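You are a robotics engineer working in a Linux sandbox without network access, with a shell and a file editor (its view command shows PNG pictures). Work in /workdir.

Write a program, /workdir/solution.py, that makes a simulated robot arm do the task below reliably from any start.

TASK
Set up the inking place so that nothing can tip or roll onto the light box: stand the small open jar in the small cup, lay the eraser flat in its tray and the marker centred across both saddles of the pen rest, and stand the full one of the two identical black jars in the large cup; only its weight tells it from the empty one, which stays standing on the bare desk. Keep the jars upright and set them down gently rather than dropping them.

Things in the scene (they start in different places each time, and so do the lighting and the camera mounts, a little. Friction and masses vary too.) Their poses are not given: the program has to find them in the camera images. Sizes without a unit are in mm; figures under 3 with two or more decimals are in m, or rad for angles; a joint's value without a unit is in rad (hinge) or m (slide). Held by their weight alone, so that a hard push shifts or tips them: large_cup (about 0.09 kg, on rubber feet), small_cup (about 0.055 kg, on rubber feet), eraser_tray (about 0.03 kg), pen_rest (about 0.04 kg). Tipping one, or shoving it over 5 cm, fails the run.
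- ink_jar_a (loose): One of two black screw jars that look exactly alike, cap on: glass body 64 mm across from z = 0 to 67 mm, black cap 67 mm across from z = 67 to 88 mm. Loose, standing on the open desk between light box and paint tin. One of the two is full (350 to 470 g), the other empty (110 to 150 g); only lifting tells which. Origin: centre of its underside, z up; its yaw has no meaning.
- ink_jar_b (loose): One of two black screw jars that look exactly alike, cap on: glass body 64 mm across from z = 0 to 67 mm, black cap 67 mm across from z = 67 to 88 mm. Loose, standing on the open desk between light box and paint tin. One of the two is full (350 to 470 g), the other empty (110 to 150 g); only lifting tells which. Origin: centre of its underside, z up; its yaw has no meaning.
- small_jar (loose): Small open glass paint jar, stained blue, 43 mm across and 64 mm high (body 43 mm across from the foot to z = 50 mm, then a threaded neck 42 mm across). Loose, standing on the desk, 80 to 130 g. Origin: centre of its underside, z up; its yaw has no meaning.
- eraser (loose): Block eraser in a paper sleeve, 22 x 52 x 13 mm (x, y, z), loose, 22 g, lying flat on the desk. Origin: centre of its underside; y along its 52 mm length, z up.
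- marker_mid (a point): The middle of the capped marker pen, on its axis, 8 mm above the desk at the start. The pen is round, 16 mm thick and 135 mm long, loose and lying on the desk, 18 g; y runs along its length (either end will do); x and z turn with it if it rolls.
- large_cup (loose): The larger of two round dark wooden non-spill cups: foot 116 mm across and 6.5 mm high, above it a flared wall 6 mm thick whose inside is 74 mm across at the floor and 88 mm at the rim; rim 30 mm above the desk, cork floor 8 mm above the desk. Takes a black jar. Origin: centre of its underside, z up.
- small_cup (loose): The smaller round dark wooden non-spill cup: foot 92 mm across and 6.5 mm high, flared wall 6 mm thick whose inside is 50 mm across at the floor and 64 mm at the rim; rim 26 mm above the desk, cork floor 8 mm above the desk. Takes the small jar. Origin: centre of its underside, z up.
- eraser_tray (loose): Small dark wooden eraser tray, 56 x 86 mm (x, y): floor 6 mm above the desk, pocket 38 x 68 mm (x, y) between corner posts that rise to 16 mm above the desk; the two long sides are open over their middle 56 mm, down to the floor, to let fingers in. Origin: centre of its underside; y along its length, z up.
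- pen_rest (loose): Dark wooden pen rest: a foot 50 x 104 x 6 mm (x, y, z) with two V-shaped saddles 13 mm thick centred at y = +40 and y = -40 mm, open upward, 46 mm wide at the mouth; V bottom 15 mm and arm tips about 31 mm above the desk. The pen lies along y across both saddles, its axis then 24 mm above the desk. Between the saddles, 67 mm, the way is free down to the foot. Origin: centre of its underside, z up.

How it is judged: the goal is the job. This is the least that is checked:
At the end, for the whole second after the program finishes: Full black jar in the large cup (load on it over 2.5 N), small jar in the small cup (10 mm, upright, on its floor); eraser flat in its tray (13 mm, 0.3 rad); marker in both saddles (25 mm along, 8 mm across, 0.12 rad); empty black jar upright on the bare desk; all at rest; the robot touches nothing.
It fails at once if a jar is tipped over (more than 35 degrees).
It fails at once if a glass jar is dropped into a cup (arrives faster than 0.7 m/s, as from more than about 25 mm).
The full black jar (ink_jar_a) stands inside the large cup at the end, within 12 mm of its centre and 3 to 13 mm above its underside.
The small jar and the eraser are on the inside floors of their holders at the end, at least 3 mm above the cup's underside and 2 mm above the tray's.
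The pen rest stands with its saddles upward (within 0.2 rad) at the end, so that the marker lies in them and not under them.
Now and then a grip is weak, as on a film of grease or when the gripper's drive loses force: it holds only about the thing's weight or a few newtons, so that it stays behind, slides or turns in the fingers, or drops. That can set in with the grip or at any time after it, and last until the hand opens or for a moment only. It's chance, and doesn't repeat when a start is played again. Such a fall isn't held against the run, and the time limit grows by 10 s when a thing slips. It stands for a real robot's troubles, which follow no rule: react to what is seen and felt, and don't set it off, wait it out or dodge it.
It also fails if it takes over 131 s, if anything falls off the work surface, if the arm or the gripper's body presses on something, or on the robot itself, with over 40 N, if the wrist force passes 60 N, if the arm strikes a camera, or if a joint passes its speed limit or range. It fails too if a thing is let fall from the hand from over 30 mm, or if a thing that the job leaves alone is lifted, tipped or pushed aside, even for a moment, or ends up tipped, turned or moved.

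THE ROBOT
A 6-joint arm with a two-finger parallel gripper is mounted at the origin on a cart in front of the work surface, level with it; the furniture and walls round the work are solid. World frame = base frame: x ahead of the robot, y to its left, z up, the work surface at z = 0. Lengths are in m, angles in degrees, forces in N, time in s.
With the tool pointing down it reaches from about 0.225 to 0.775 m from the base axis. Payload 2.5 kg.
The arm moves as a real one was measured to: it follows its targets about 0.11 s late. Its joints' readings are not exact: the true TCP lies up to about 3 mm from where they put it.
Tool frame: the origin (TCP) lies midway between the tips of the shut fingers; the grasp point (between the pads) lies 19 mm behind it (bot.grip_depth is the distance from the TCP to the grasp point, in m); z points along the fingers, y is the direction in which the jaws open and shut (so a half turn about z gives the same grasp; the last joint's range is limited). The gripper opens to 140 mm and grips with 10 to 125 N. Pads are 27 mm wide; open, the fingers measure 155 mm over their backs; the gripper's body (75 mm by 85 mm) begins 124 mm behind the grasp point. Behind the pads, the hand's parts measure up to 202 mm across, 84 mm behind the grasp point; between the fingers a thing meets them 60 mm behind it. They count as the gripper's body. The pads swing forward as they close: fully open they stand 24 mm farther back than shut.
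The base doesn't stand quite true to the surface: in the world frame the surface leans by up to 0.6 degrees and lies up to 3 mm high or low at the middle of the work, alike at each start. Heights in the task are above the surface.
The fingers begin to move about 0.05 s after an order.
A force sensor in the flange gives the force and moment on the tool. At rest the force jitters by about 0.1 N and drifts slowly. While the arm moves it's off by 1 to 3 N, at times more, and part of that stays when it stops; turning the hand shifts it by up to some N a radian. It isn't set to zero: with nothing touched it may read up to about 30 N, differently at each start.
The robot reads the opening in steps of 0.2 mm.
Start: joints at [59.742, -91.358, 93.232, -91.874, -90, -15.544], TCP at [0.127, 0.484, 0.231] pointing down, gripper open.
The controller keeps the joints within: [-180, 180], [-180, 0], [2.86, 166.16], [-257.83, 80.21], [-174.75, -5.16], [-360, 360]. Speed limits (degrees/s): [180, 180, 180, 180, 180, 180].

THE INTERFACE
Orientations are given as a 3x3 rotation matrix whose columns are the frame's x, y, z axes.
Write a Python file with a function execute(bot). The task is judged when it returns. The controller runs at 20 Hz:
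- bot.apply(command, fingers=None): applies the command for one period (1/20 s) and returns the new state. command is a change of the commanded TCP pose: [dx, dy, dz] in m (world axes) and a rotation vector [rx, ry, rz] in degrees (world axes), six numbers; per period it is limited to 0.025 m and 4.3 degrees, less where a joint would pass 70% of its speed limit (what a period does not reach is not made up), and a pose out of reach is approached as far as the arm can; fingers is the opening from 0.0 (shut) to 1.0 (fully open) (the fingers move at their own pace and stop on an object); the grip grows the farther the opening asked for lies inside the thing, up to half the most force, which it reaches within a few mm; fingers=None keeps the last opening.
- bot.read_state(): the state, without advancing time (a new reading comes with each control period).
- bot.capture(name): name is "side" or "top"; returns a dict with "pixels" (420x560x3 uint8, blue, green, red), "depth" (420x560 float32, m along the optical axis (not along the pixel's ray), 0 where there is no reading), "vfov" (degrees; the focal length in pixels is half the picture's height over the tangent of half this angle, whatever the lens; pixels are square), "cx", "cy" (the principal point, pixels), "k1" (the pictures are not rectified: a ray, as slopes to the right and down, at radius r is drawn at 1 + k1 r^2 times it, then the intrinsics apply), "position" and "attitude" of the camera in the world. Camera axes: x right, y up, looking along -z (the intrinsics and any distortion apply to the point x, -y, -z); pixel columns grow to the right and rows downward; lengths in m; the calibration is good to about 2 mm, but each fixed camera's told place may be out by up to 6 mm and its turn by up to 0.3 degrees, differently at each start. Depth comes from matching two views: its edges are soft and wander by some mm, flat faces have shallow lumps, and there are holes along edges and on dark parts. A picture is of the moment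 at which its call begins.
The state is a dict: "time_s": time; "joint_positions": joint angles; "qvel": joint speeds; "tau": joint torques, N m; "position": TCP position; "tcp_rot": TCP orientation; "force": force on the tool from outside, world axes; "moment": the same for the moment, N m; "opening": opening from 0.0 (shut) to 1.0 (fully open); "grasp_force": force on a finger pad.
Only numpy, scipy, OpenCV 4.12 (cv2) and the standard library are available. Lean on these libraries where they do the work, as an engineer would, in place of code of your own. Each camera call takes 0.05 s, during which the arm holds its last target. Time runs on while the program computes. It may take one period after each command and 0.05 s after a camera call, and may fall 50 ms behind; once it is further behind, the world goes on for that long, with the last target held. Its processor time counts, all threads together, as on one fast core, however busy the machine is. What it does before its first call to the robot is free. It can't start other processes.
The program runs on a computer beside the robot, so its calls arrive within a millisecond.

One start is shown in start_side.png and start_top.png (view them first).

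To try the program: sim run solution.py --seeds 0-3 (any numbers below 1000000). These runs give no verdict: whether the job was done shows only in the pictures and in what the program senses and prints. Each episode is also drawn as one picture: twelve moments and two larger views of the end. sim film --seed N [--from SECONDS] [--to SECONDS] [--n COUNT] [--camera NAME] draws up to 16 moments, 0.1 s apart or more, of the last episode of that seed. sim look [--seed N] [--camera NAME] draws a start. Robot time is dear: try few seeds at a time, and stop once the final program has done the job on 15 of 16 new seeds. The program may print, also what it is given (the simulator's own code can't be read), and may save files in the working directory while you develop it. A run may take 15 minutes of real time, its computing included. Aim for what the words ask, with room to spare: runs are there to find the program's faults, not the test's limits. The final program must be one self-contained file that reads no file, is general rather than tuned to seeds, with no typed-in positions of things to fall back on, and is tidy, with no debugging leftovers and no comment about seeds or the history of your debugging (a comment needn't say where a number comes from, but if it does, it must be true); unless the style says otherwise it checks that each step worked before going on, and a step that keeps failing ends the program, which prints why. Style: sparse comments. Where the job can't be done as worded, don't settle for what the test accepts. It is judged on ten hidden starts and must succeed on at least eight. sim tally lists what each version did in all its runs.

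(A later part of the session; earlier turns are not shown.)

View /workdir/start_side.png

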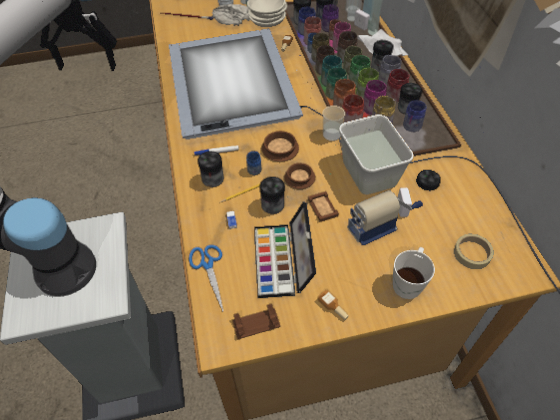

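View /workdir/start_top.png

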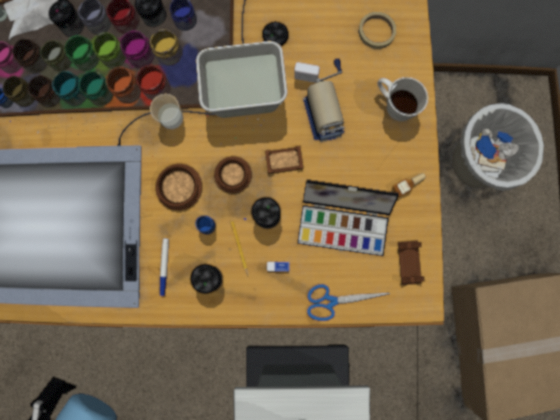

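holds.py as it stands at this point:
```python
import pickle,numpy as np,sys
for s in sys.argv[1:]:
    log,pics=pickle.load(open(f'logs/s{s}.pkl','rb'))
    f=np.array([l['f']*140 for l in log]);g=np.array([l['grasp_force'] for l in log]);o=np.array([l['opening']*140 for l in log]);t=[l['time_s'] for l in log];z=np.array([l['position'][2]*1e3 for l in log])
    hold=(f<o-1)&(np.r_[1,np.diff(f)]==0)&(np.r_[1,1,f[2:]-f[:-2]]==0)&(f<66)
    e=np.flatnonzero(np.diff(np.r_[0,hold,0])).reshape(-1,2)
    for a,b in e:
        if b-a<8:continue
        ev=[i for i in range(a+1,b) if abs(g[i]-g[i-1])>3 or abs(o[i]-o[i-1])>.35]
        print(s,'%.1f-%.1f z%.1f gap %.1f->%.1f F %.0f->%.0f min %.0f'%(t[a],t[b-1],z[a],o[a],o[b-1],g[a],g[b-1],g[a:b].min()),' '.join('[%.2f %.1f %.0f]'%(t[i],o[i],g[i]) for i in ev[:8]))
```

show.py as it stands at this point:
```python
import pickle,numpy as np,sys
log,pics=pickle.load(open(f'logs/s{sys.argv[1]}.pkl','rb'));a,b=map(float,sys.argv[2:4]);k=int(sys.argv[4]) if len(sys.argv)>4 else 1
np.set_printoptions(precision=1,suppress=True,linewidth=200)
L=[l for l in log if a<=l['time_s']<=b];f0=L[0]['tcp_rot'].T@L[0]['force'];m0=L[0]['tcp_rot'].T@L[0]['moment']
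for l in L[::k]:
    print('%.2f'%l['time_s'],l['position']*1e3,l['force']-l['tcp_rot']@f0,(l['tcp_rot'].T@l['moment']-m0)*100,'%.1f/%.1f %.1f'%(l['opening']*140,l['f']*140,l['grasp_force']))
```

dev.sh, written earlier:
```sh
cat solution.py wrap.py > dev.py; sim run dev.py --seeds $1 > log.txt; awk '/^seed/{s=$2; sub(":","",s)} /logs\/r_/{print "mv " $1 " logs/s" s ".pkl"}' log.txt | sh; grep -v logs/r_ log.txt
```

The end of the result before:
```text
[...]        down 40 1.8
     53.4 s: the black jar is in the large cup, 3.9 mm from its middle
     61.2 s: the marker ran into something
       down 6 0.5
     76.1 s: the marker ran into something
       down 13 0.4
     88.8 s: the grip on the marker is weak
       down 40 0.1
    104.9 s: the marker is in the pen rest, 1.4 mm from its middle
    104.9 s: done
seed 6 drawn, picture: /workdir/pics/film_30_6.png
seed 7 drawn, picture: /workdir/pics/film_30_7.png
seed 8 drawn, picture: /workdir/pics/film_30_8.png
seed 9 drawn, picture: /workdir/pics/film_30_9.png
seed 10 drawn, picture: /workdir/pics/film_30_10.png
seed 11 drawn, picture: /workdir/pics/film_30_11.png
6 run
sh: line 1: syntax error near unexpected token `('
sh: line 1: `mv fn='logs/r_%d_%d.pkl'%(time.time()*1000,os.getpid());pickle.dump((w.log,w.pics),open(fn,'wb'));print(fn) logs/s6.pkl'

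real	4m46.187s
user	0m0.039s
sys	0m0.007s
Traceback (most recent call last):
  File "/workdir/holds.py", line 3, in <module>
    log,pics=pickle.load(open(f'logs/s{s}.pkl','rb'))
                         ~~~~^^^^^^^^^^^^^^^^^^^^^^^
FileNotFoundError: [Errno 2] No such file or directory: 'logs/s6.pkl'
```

```bash
cd /workdir; awk '/^seed/{s=$2; sub(":","",s)} /^ *logs\/r_/{print "mv " $1 " logs/s" s ".pkl"}' log.txt | sh; sed -i 's#/logs\\/r_/#/^ *logs\\/r_/#' dev.sh; ls -la logs; python3 holds.py 7 8 9 11 | grep '\['; python3 show.py 7 61.5 63.8 3;  python3 show.py 7 35.8 37.2 2; python3 show.py 11 87.8 89.2 2; sim film --seed 6 --from 112 --to 123.4 --n 12 --camera top;  sim film --seed 6 --from 58 --to 61 --n 8
```

View /workdir/pics/film_30_6.png

```text
total 492852
drwxr-xr-x 2 agent agent     4096 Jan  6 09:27 .
drwxr-xr-x 5 agent agent     4096 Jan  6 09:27 ..
-rw-r--r-- 1 agent agent 67108864 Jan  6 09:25 r_1799227532528_1669.pkl
-rw-r--r-- 1 agent agent 67108864 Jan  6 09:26 r_1799227608438_1715.pkl
-rw-r--r-- 1 agent agent 60590243 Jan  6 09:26 s11.pkl
-rw-r--r-- 1 agent agent 40400403 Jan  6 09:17 s2.pkl
-rw-r--r-- 1 agent agent 47153792 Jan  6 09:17 s3.pkl
-rw-r--r-- 1 agent agent 40413594 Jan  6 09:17 s4.pkl
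-rw-r--r-- 1 agent agent 40440931 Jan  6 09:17 s5.pkl
-rw-r--r-- 1 agent agent 53879487 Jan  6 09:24 s7.pkl
-rw-r--r-- 1 agent agent 40405548 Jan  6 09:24 s8.pkl
-rw-r--r-- 1 agent agent 47152377 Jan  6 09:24 s9.pkl
7 33.8-40.3 z37.8 gap 64.2->63.7 F 62->67 min 34 [36.12 64.9 34] [36.17 63.7 69]
61.51 [446.8 316.9   6.4] [-0.  0.  0.] [0. 0. 0.] 11.3/9.0 60.1
61.66 [446.7 316.9  10.7] [ 0.5 -0.  -0.6] [0.5 0.3 0. ] 11.3/9.0 60.1
61.81 [446.9 317.   16.8] [ 0.7 -0.3 -0.1] [-0.1  2.   0.8] 11.3/9.0 60.1
61.96 [446.9 317.   19.4] [ 1.3 -0.1  0.6] [1.2 3.2 1.4] 11.3/9.0 60.1
62.11 [446.8 317.   19.7] [ 0.9 -0.   0.4] [1.5 2.4 1.3] 11.3/9.0 60.1
62.26 [446.8 317.   19.7] [ 1.  -0.3  0.5] [0.7 3.1 1. ] 11.3/9.0 60.1
62.41 [447.9 315.9  19.7] [0.4 0.1 0.2] [ 6.  -3.   0.5] 11.3/9.0 60.1
62.56 [454.2 309.9  19.6] [1.  0.1 0.1] [ 6.8 -3.5  0.5] 11.3/9.0 60.1
62.71 [467.  297.6  19.5] [ 2.8 -0.2  0.4] [3.4 2.4 1.5] 11.3/9.0 60.1
62.86 [483.5 281.2  19.4] [ 4.4 -1.   0.5] [ 2.3 11.5  3.3] 11.3/9.0 60.1
63.01 [499.9 263.9  19.2] [ 6.4 -2.3  0.7] [ 4.3 15.8  4.8] 11.3/9.0 60.1
63.16 [515.5 246.1  19.1] [ 7.3 -3.7  0.8] [ 8.  20.7  4.6] 11.3/9.0 60.1
63.31 [529.5 228.1  18.9] [ 8.7 -4.8  1.3] [11.6 24.5  4.6] 11.3/9.0 60.1
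63.46 [541.3 210.   19.1] [ 8.8 -7.2  0.6] [15.5 25.8  4.2] 11.3/9.0 60.1
63.61 [547.7 198.5  19.9] [10.1 -9.6  0.9] [20.3 45.   4.6] 11.3/9.0 60.1
63.76 [544.9 203.6  19.4] [10.8 -8.5  0.6] [16.8 23.5  2.5] 11.3/9.0 60.1
35.82 [580.5 254.8  81.2] [ 0. -0. -0.] [0. 0. 0.] 64.2/58.0 63.6
35.92 [593.6 263.9  81.3] [-0.4  0.6  0.5] [1.7 1.7 0.9] 64.2/58.0 63.6
36.02 [606.8 273.1  81.3] [-0.8 -0.7  0.4] [-0.1  1.1 -1.5] 64.2/58.0 63.6
36.12 [618.9 281.5  81.3] [ 0.8 -0.9  2.6] [-10.    6.6  -0.3] 64.9/58.0 33.7
36.22 [623.4 284.5  80.8] [0.7 0.  1.4] [-22.9   9.9   0.5] 63.7/58.0 67.0
36.32 [619.4 282.1  80.6] [-1.  -0.7  1.3] [12.  -5.2  0.6] 63.7/58.0 67.0
36.42 [618.7 281.5  81.1] [-0.4 -0.1  0.3] [ 3.9 -1.3  0.4] 63.7/58.0 67.0
36.52 [618.4 281.3  83.5] [-0.1  0.1  0.3] [ 5.  -2.3  2. ] 63.7/58.0 67.0
36.62 [619.3 282.   87.9] [-1.1 -1.2  0.4] [ 9.2 -6.3  0.6] 63.7/58.0 67.0
36.72 [622.6 284.2  92.4] [-0.8 -1.1  1.4] [11.6 -6.2  0.9] 63.7/58.0 67.0
36.82 [628.4 288.1  94.8] [-1.3 -0.6  0.9] [ 2.7  1.  -2.3] 63.7/58.0 67.0
36.92 [634.  292.   95.2] [ 0.2 -0.3  1.2] [-6.5  5.3  0.3] 63.7/58.0 67.0
37.02 [637.4 294.4  95.2] [ 0.3 -0.4  1.1] [-7.5  6.2 -0.2] 63.7/58.0 67.0
37.12 [638.4 295.2  95.1] [ 0.7 -0.8  0.7] [-2.8  1.  -0. ] 63.7/58.0 67.0
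87.83 [496.5  74.4   4.1] [-0.  0. -0.] [0. 0. 0.] 38.0/38.0 0.0
87.93 [496.5  74.4   4.3] [ 0.2  0.4 -0.6] [ 1.1 -0.2  0.1] 38.0/38.0 0.0
88.03 [496.4  74.4   4.3] [ 0.3 -0.  -0.4] [-0.5 -0.4 -0.4] 35.2/32.0 0.0
88.13 [496.4  74.4   4.3] [ 0.4  0.1 -0.7] [0.6 0.2 0.3] 29.0/26.0 0.0
88.23 [496.4  74.4   4.3] [ 0.2  0.1 -0.4] [-0.5 -0.3  0.1] 23.1/20.0 0.0
88.33 [496.4  74.4   4.3] [ 0.3 -0.1 -0.8] [-0.2  0.1 -0.3] 17.1/14.0 0.0
88.43 [496.6  74.4   4.5] [-0.5  0.3  2.1] [ 14.7 -12.9  -2. ] 13.9/13.0 22.9
88.53 [496.6  74.4   4.5] [0.6 0.9 0.4] [-2.2 12.2 -0.1] 13.8/13.0 11.6
88.63 [496.4  74.4   4.3] [ 0.3  0.4 -0.5] [ 0.8 -0.3  0.3] 12.9/9.0 21.5
88.73 [496.4  74.4   4.3] [ 0.3  0.1 -0.5] [ 0.3 -0.4  0.1] 13.9/9.0 8.4
88.83 [496.4  74.4   4.3] [ 0.3  0.3 -0.5] [-0.4 -0.4  0.4] 13.9/9.0 8.0
88.93 [496.4  74.4   4.3] [ 0.3  0.5 -0.2] [ 0.3 -0.9  1.1] 13.9/9.0 8.0
89.03 [496.4  74.4   4.3] [ 0.6  0.2 -0.3] [ 0.1 -0.3  0.4] 13.9/11.0 8.0
89.13 [496.4  74.4   4.3] [ 0.2  0.5 -0.5] [-0.1 -0.8  0.1] 13.9/15.0 8.0
picture: /workdir/pics/part_0_6.png
picture: /workdir/pics/part_1_6.png
```

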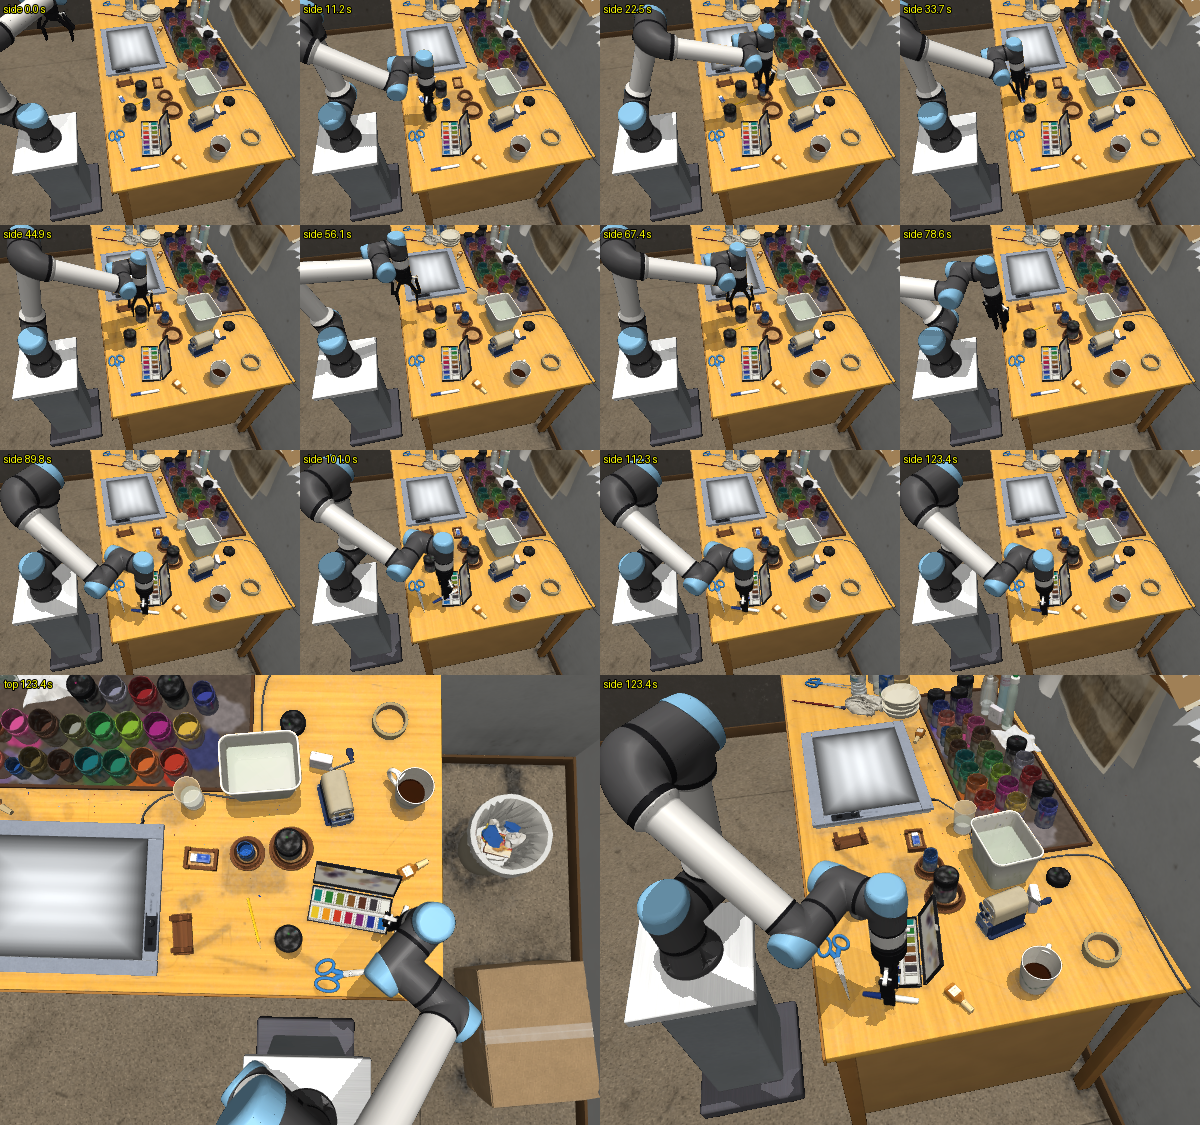

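```bash
cd /workdir; cat > rec.py <<'E'
import pickle
for f,s in(('logs/r_1799227532528_1669.pkl',6),('logs/r_1799227608438_1715.pkl',10)):
    u=pickle._Unpickler(open(f,'rb'))
    try:u.load()
    except Exception as e:pass
    log=u.memo[0];pics=[v for v in u.memo.values() if isinstance(v,dict) and 'attitude' in v]
    print(len(log),len(pics),log[-1]['time_s']);pickle.dump((log,pics),open(f'logs/s{s}.pkl','wb'))
E
python3 rec.py; rm logs/r_*; python3 show.py 6 122.3 124; python3 holds.py 6 10;python3 show.py 6 44.7 46 2; python3 show.py 6 51.4 52.4 2;  python3 show.py 6 58 60.2 2; python3 show.py 10 4.4 5.4
```

View /workdir/pics/part_0_6.png

```text
2333 39 123.4083
2221 39 117.1833
122.31 [ 466.  -223.7  131.1] [-0. -0.  0.] [0. 0. 0.] 38.0/38.0 0.0
122.36 [ 469.2 -223.2  131.1] [-0.6 -0.2  0.4] [ -6.6 -10.1  -0.4] 38.0/38.0 0.0
122.41 [ 470.5 -223.   131.1] [-1.2 -0.2  0.2] [ -9.  -14.8  -2. ] 38.0/38.0 0.0
122.46 [ 471.1 -222.9  131.1] [-1.4 -0.7  0.1] [-11.6 -19.   -1. ] 38.0/38.0 0.0
122.51 [ 471.3 -222.9  131.1] [-1.8 -0.1  0.3] [-11.6 -19.9  -0.4] 38.0/38.0 0.0
122.56 [ 471.4 -223.   131.1] [-1.7  0.1  0.2] [-11.2 -20.7  -1.1] 38.0/38.0 0.0
122.61 [ 471.5 -223.   130.6] [-2.   0.2  1.5] [-12.1 -22.3   0.1] 38.0/38.0 0.0
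122.66 [ 471.5 -223.   128.8] [-1.5  0.2  1.9] [-12.5 -23.5   0.3] 38.0/38.0 0.0
122.71 [ 471.6 -223.1  125.6] [-2.3 -0.2  1.5] [-11.8 -23.    0.9] 38.0/38.0 0.0
122.76 [ 471.7 -223.2  120.7] [-2.2 -0.2  1.8] [-13.4 -23.   -0.1] 38.0/38.0 0.0
122.81 [ 471.7 -223.2  114.2] [-2.1 -0.5  1.4] [-13.4 -23.8   0.8] 38.0/38.0 0.0
122.86 [ 471.8 -223.2  106.1] [-2.2  0.   1.4] [-13.5 -23.7   0.3] 38.0/38.0 0.0
122.91 [ 471.7 -223.2   96.8] [-3.  -0.5  0.6] [-13.6 -24.3   1.3] 38.0/38.0 0.0
122.96 [ 471.7 -223.1   87.1] [-2.6 -0.2  1. ] [-14.5 -24.8   1.4] 38.0/38.0 0.0
123.01 [ 471.7 -223.1   77.1] [-2.4 -1.1  0.6] [-12.9 -21.6  -1.2] 38.0/38.0 0.0
123.06 [ 471.6 -223.1   67.2] [-2.2 -0.   0. ] [-11.4 -22.3   1.2] 38.0/38.0 0.0
123.11 [ 471.6 -223.1   57.2] [-1.2 -0.2  0.7] [-13.3 -21.5  -1. ] 38.0/38.0 0.0
123.16 [ 471.6 -223.1   47.2] [-1.8 -0.8  0.2] [-14.2 -22.1  -1.4] 38.0/38.0 0.0
123.21 [ 471.6 -223.1   37.6] [-1.4 -0.3  0.3] [-15.5 -21.5  -2.3] 38.0/38.0 0.0
123.26 [ 471.4 -223.    28.9] [-1.4 -0.9 -0.5] [-14.1 -21.2  -1.9] 38.0/38.0 0.0
123.31 [ 471.4 -222.9   21.5] [-3.3  0.5  0.3] [-13.  -25.7   2.4] 38.0/38.0 0.0
123.36 [ 471.3 -222.9   15.8] [-4.3  1.3 19.2] [  83.7 -113.2   -2.6] 38.0/38.0 12.7
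123.41 [ 472.1 -223.3   13.9] [-23.1  13.   75.1] [ 361.3 -941.3  -63. ] 38.0/38.0 37.8
6 5.2-6.8 z34.6 gap 63.6->63.6 F 63->64 min 63 
6 11.8-13.5 z34.6 gap 64.7->64.7 F 63->63 min 63 
6 20.4-24.9 z27.4 gap 39.2->39.2 F 62->62 min 61 
6 33.7-38.8 z5.6 gap 17.1->17.1 F 57->57 min 57 
6 58.9-62.5 z37.5 gap 64.7->64.7 F 21->21 min 16 
6 68.9-74.4 z37.9 gap 63.4->63.4 F 63->64 min 63 
6 83.6-90.3 z2.9 gap 11.3->11.3 F 60->60 min 60 
6 97.4-104.5 z3.1 gap 11.3->11.3 F 60->60 min 60 
6 111.6-118.6 z3.1 gap 11.3->11.3 F 61->60 min 60 
10 7.4-9.0 z35.6 gap 63.9->63.7 F 62->63 min 62 
10 14.1-15.7 z34.2 gap 63.6->63.6 F 62->64 min 62 
10 24.1-27.2 z4.3 gap 17.1->17.1 F 57->57 min 57 
10 35.8-41.0 z3.9 gap 17.1->17.1 F 57->57 min 57 
10 47.6-52.8 z31.8 gap 39.0->39.0 F 62->62 min 61 
10 59.5-65.9 z37.1 gap 64.1->64.1 F 62->64 min 62 
10 74.1-77.5 z6.1 gap 11.3->11.3 F 61->60 min 60 
10 85.0-88.7 z5.9 gap 11.3->11.3 F 61->61 min 60 
10 96.0-103.2 z5.5 gap 11.6->11.6 F 61->61 min 61 
10 110.9-114.7 z4.7 gap 11.3->11.3 F 60->60 min 60 
44.73 [529.3 210.8  37.4] [0. 0. 0.] [0. 0. 0.] 89.0/86.0 0.0
44.83 [529.3 210.8  37.4] [ 0.2  0.2 -0. ] [ 0.5 -0.3  0.4] 83.2/80.0 0.0
44.92 [529.3 210.8  37.4] [ 0.4  0.5 -0.1] [-0.1 -0.   0. ] 77.2/74.0 0.0
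45.02 [529.3 210.8  37.4] [ 0.5  0.1 -0.2] [-0.7  0.4 -0.6] 71.0/68.0 0.0
45.12 [529.4 210.8  37.6] [ 0.2 -0.2  2.7] [-1.5 -5.7 -0.1] 65.4/64.0 10.7
45.23 [529.5 210.8  37.7] [-0.1 -0.1  3.3] [ 6.9 -4.4 -0.9] 64.9/64.0 25.4
45.33 [529.5 210.8  37.7] [ 0.7 -0.2  0.7] [-19.2  -6.    0.9] 64.7/62.0 20.1
45.42 [529.4 210.8  37.5] [0.6 0.2 0.4] [-22.2  -6.7  -0.3] 64.7/58.0 17.4
45.52 [529.4 210.8  37.4] [0.5 0.  0.7] [-11.7  -9.3   0.4] 64.9/58.0 12.9
45.62 [529.4 210.8  37.5] [ 0.3 -0.2  0.9] [-11.6  -9.3   0. ] 64.9/58.0 12.8
45.73 [529.4 210.8  37.4] [ 0.8 -0.3  0.6] [-9.2 -7.9  0.1] 64.9/58.0 12.8
45.83 [529.4 210.8  37.5] [ 0.7 -0.2  0.7] [-7.3 -8.2 -0.6] 64.9/60.0 12.8
45.92 [529.4 210.7  37.5] [ 0.4 -0.2  0.3] [-8.4 -7.8  0.1] 64.9/64.0 12.8
51.41 [529.  210.1  37.4] [-0.  0.  0.] [0. 0. 0.] 89.0/86.0 0.0
51.51 [529.  210.1  37.4] [-0.2 -0.   0.3] [-0.4  0.4  0.1] 83.2/80.0 0.0
51.61 [529.  210.1  37.4] [0.  0.  0.4] [-0.4  0.1 -0.4] 77.2/74.0 0.0
51.71 [529.  210.1  37.4] [-0.3  0.3 -0. ] [-0.4  0.2 -0. ] 71.0/68.0 0.0
51.81 [529.1 210.1  37.5] [-0.7  0.4  2.6] [22.2 -0.3 -0.2] 65.2/64.0 6.7
51.91 [529.1 210.1  37.6] [-0.7 -0.1  2.3] [11.6 -4.  -0.5] 64.7/64.0 21.0
52.01 [529.2 210.1  37.6] [0.2 0.2 1.2] [-22.1   3.    0.3] 64.7/62.0 20.9
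52.11 [529.2 210.1  37.5] [0.3 0.1 0.1] [-25.5   3.1  -0.1] 64.9/58.0 15.2
52.21 [529.1 210.1  37.5] [0.4 0.3 0.1] [-19.3  -2.1   0.7] 65.1/58.0 11.7
52.31 [529.1 210.1  37.5] [ 0.2 -0.4 -0. ] [-18.8  -1.5   0.8] 65.1/58.0 11.7
58.04 [528.8 210.3  37.4] [0. 0. 0.] [0. 0. 0.] 89.0/89.0 0.0
58.14 [528.8 210.3  37.4] [ 0.1 -0.   0.1] [ 0.8  0.1 -0.1] 86.2/83.0 0.0
58.24 [528.8 210.3  37.4] [-0.2  0.   0.2] [ 0.6  0.2 -0.5] 80.2/77.0 0.0
58.34 [528.8 210.3  37.4] [-0.2  0.3 -0.3] [ 1.4 -0.2 -0.3] 74.0/71.0 0.0
58.44 [528.8 210.3  37.4] [-0.3  0.   0.2] [ 0.9 -0.5 -0.8] 68.1/65.0 0.0
58.54 [529.  210.3  37.6] [-0.8  0.4  1.7] [15.9 -5.3  0.4] 64.7/64.0 20.7
58.64 [529.  210.3  37.6] [-0.9  0.2  2.1] [12.7 -3.9  0.4] 64.7/64.0 20.7
58.74 [529.1 210.3  37.6] [-0.1 -0.2  0.9] [-25.4  -0.3   1.6] 63.9/60.0 47.9
58.84 [529.  210.2  37.5] [-0.4  0.2 -0.2] [-28.    0.3   0.8] 64.6/58.0 22.1
58.94 [529.  210.3  37.5] [-0.4  0.3 -0.2] [-26.7   0.9   1.6] 64.7/58.0 20.6
59.04 [528.8 210.2  37.6] [ 0.   0.  -2.4] [-17.4   0.4   1.1] 64.7/58.0 20.3
59.14 [528.7 210.2  39. ] [-0.2 -0.1 -2.5] [-9.3  0.   0.4] 64.7/58.0 18.7
59.24 [528.7 210.2  42.4] [-0.1 -0.6 -2.6] [-1.9 -0.3  0.5] 64.7/58.0 17.3
59.34 [528.7 210.2  47.1] [-1.1 -0.4 -1.8] [ 2.8 -1.4  0.9] 64.7/58.0 15.7
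59.44 [528.8 210.2  52. ] [ 0.1 -0.2 -1.8] [-6.6  0.5 -0.1] 64.4/58.0 20.2
59.54 [528.8 210.2  56.1] [-0.6  0.1 -2.6] [-1.   1.2  0.3] 64.2/58.0 20.6
59.64 [528.8 210.3  58.5] [-0.6  0.2 -2. ] [ 0.4  1.8 -0. ] 64.2/58.0 20.6
59.74 [528.8 210.2  59.2] [-0.6 -0.4 -2. ] [-4.9 -0.7  1.2] 64.2/58.0 20.6
59.84 [528.8 210.2  59.3] [-0.1 -0.1 -2.1] [-7.2  0.2  0.5] 64.2/58.0 20.6
59.94 [528.8 210.2  59.3] [ 0.2 -0.2 -1.9] [-8.3  0.5 -0.1] 64.2/58.0 20.6
60.04 [528.7 210.2  59.3] [-0.1 -0.1 -2.1] [-8.7  0.8  0.3] 64.2/58.0 20.6
60.14 [528.7 210.2  59.2] [-0.   0.1 -1.4] [-6.7 -1.1  0.2] 64.2/58.0 20.7
4.44 [524.2 239.5  35.2] [0. 0. 0.] [0. 0. 0.] 84.2/81.0 0.0
4.49 [524.2 239.5  35.2] [0.1 0.2 0.2] [-0.5 -0.3 -0.7] 81.2/78.0 0.0
4.54 [524.2 239.5  35.2] [ 0.  -0.2 -0.1] [-1.2  0.5 -0.1] 78.2/75.0 0.0
4.59 [524.2 239.5  35.2] [-0.2 -0.4 -0.4] [-1.2 -0.5  0.2] 75.2/72.0 0.0
4.64 [524.2 239.5  35.2] [-0.3  0.2  0.3] [-1.2 -0.7 -0.2] 72.0/69.0 0.0
4.69 [524.2 239.5  35.2] [ 0.  -0.4  0.2] [-10.5   0.6  -0. ] 69.1/66.0 0.2
4.74 [524.3 239.5  35.3] [-0.6 -0.9  2.1] [  4.6 -13.7   1. ] 66.2/64.0 3.9
4.79 [524.4 239.6  35.5] [-1.3  0.2  3.5] [21.7 -8.  -0.3] 65.1/64.0 32.2
4.84 [524.4 239.6  35.5] [-1.1  0.   3.5] [17.9 -5.4  0.9] 65.1/64.0 32.3
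4.89 [524.4 239.6  35.5] [-1.  -0.2  3.4] [17.9 -5.6  1.6] 65.1/64.0 32.3
4.94 [524.4 239.6  35.5] [-1.6  0.3  0.4] [ 22.4 -11.    3.2] 64.9/62.0 23.0
4.99 [524.3 239.6  35.4] [-0.8  0.8  1.4] [-0.9  6.3  2.4] 64.4/60.0 32.9
5.04 [524.3 239.5  35.3] [-0.8  0.  -0.4] [-2.8  0.4  1.2] 64.9/58.0 12.5
5.09 [524.2 239.5  35.3] [-0.6  0.5 -0.1] [-5.8  3.6  1.4] 65.1/58.0 8.2
5.14 [524.2 239.5  35.3] [-0.9  0.2 -0.2] [-5.5  2.8  1.6] 65.1/58.0 7.7
5.19 [524.2 239.5  35.3] [-0.7  0.5 -0.3] [-5.7  3.4  1.7] 65.1/58.0 7.6
5.24 [524.2 239.5  35.3] [-0.8  0.5 -0. ] [-6.9  2.9  1.7] 65.1/60.0 7.6
5.29 [524.2 239.5  35.2] [-0.7  0.6 -0.1] [-6.   2.8  1.5] 65.1/62.0 7.6
5.34 [524.3 239.5  35.3] [-0.5  0.5 -0.2] [-6.7  2.6  1.1] 65.1/64.0 7.6
5.39 [524.2 239.5  35.2] [-0.7  0.8 -0.2] [-6.8  3.   1.1] 65.1/66.0 7.6
```

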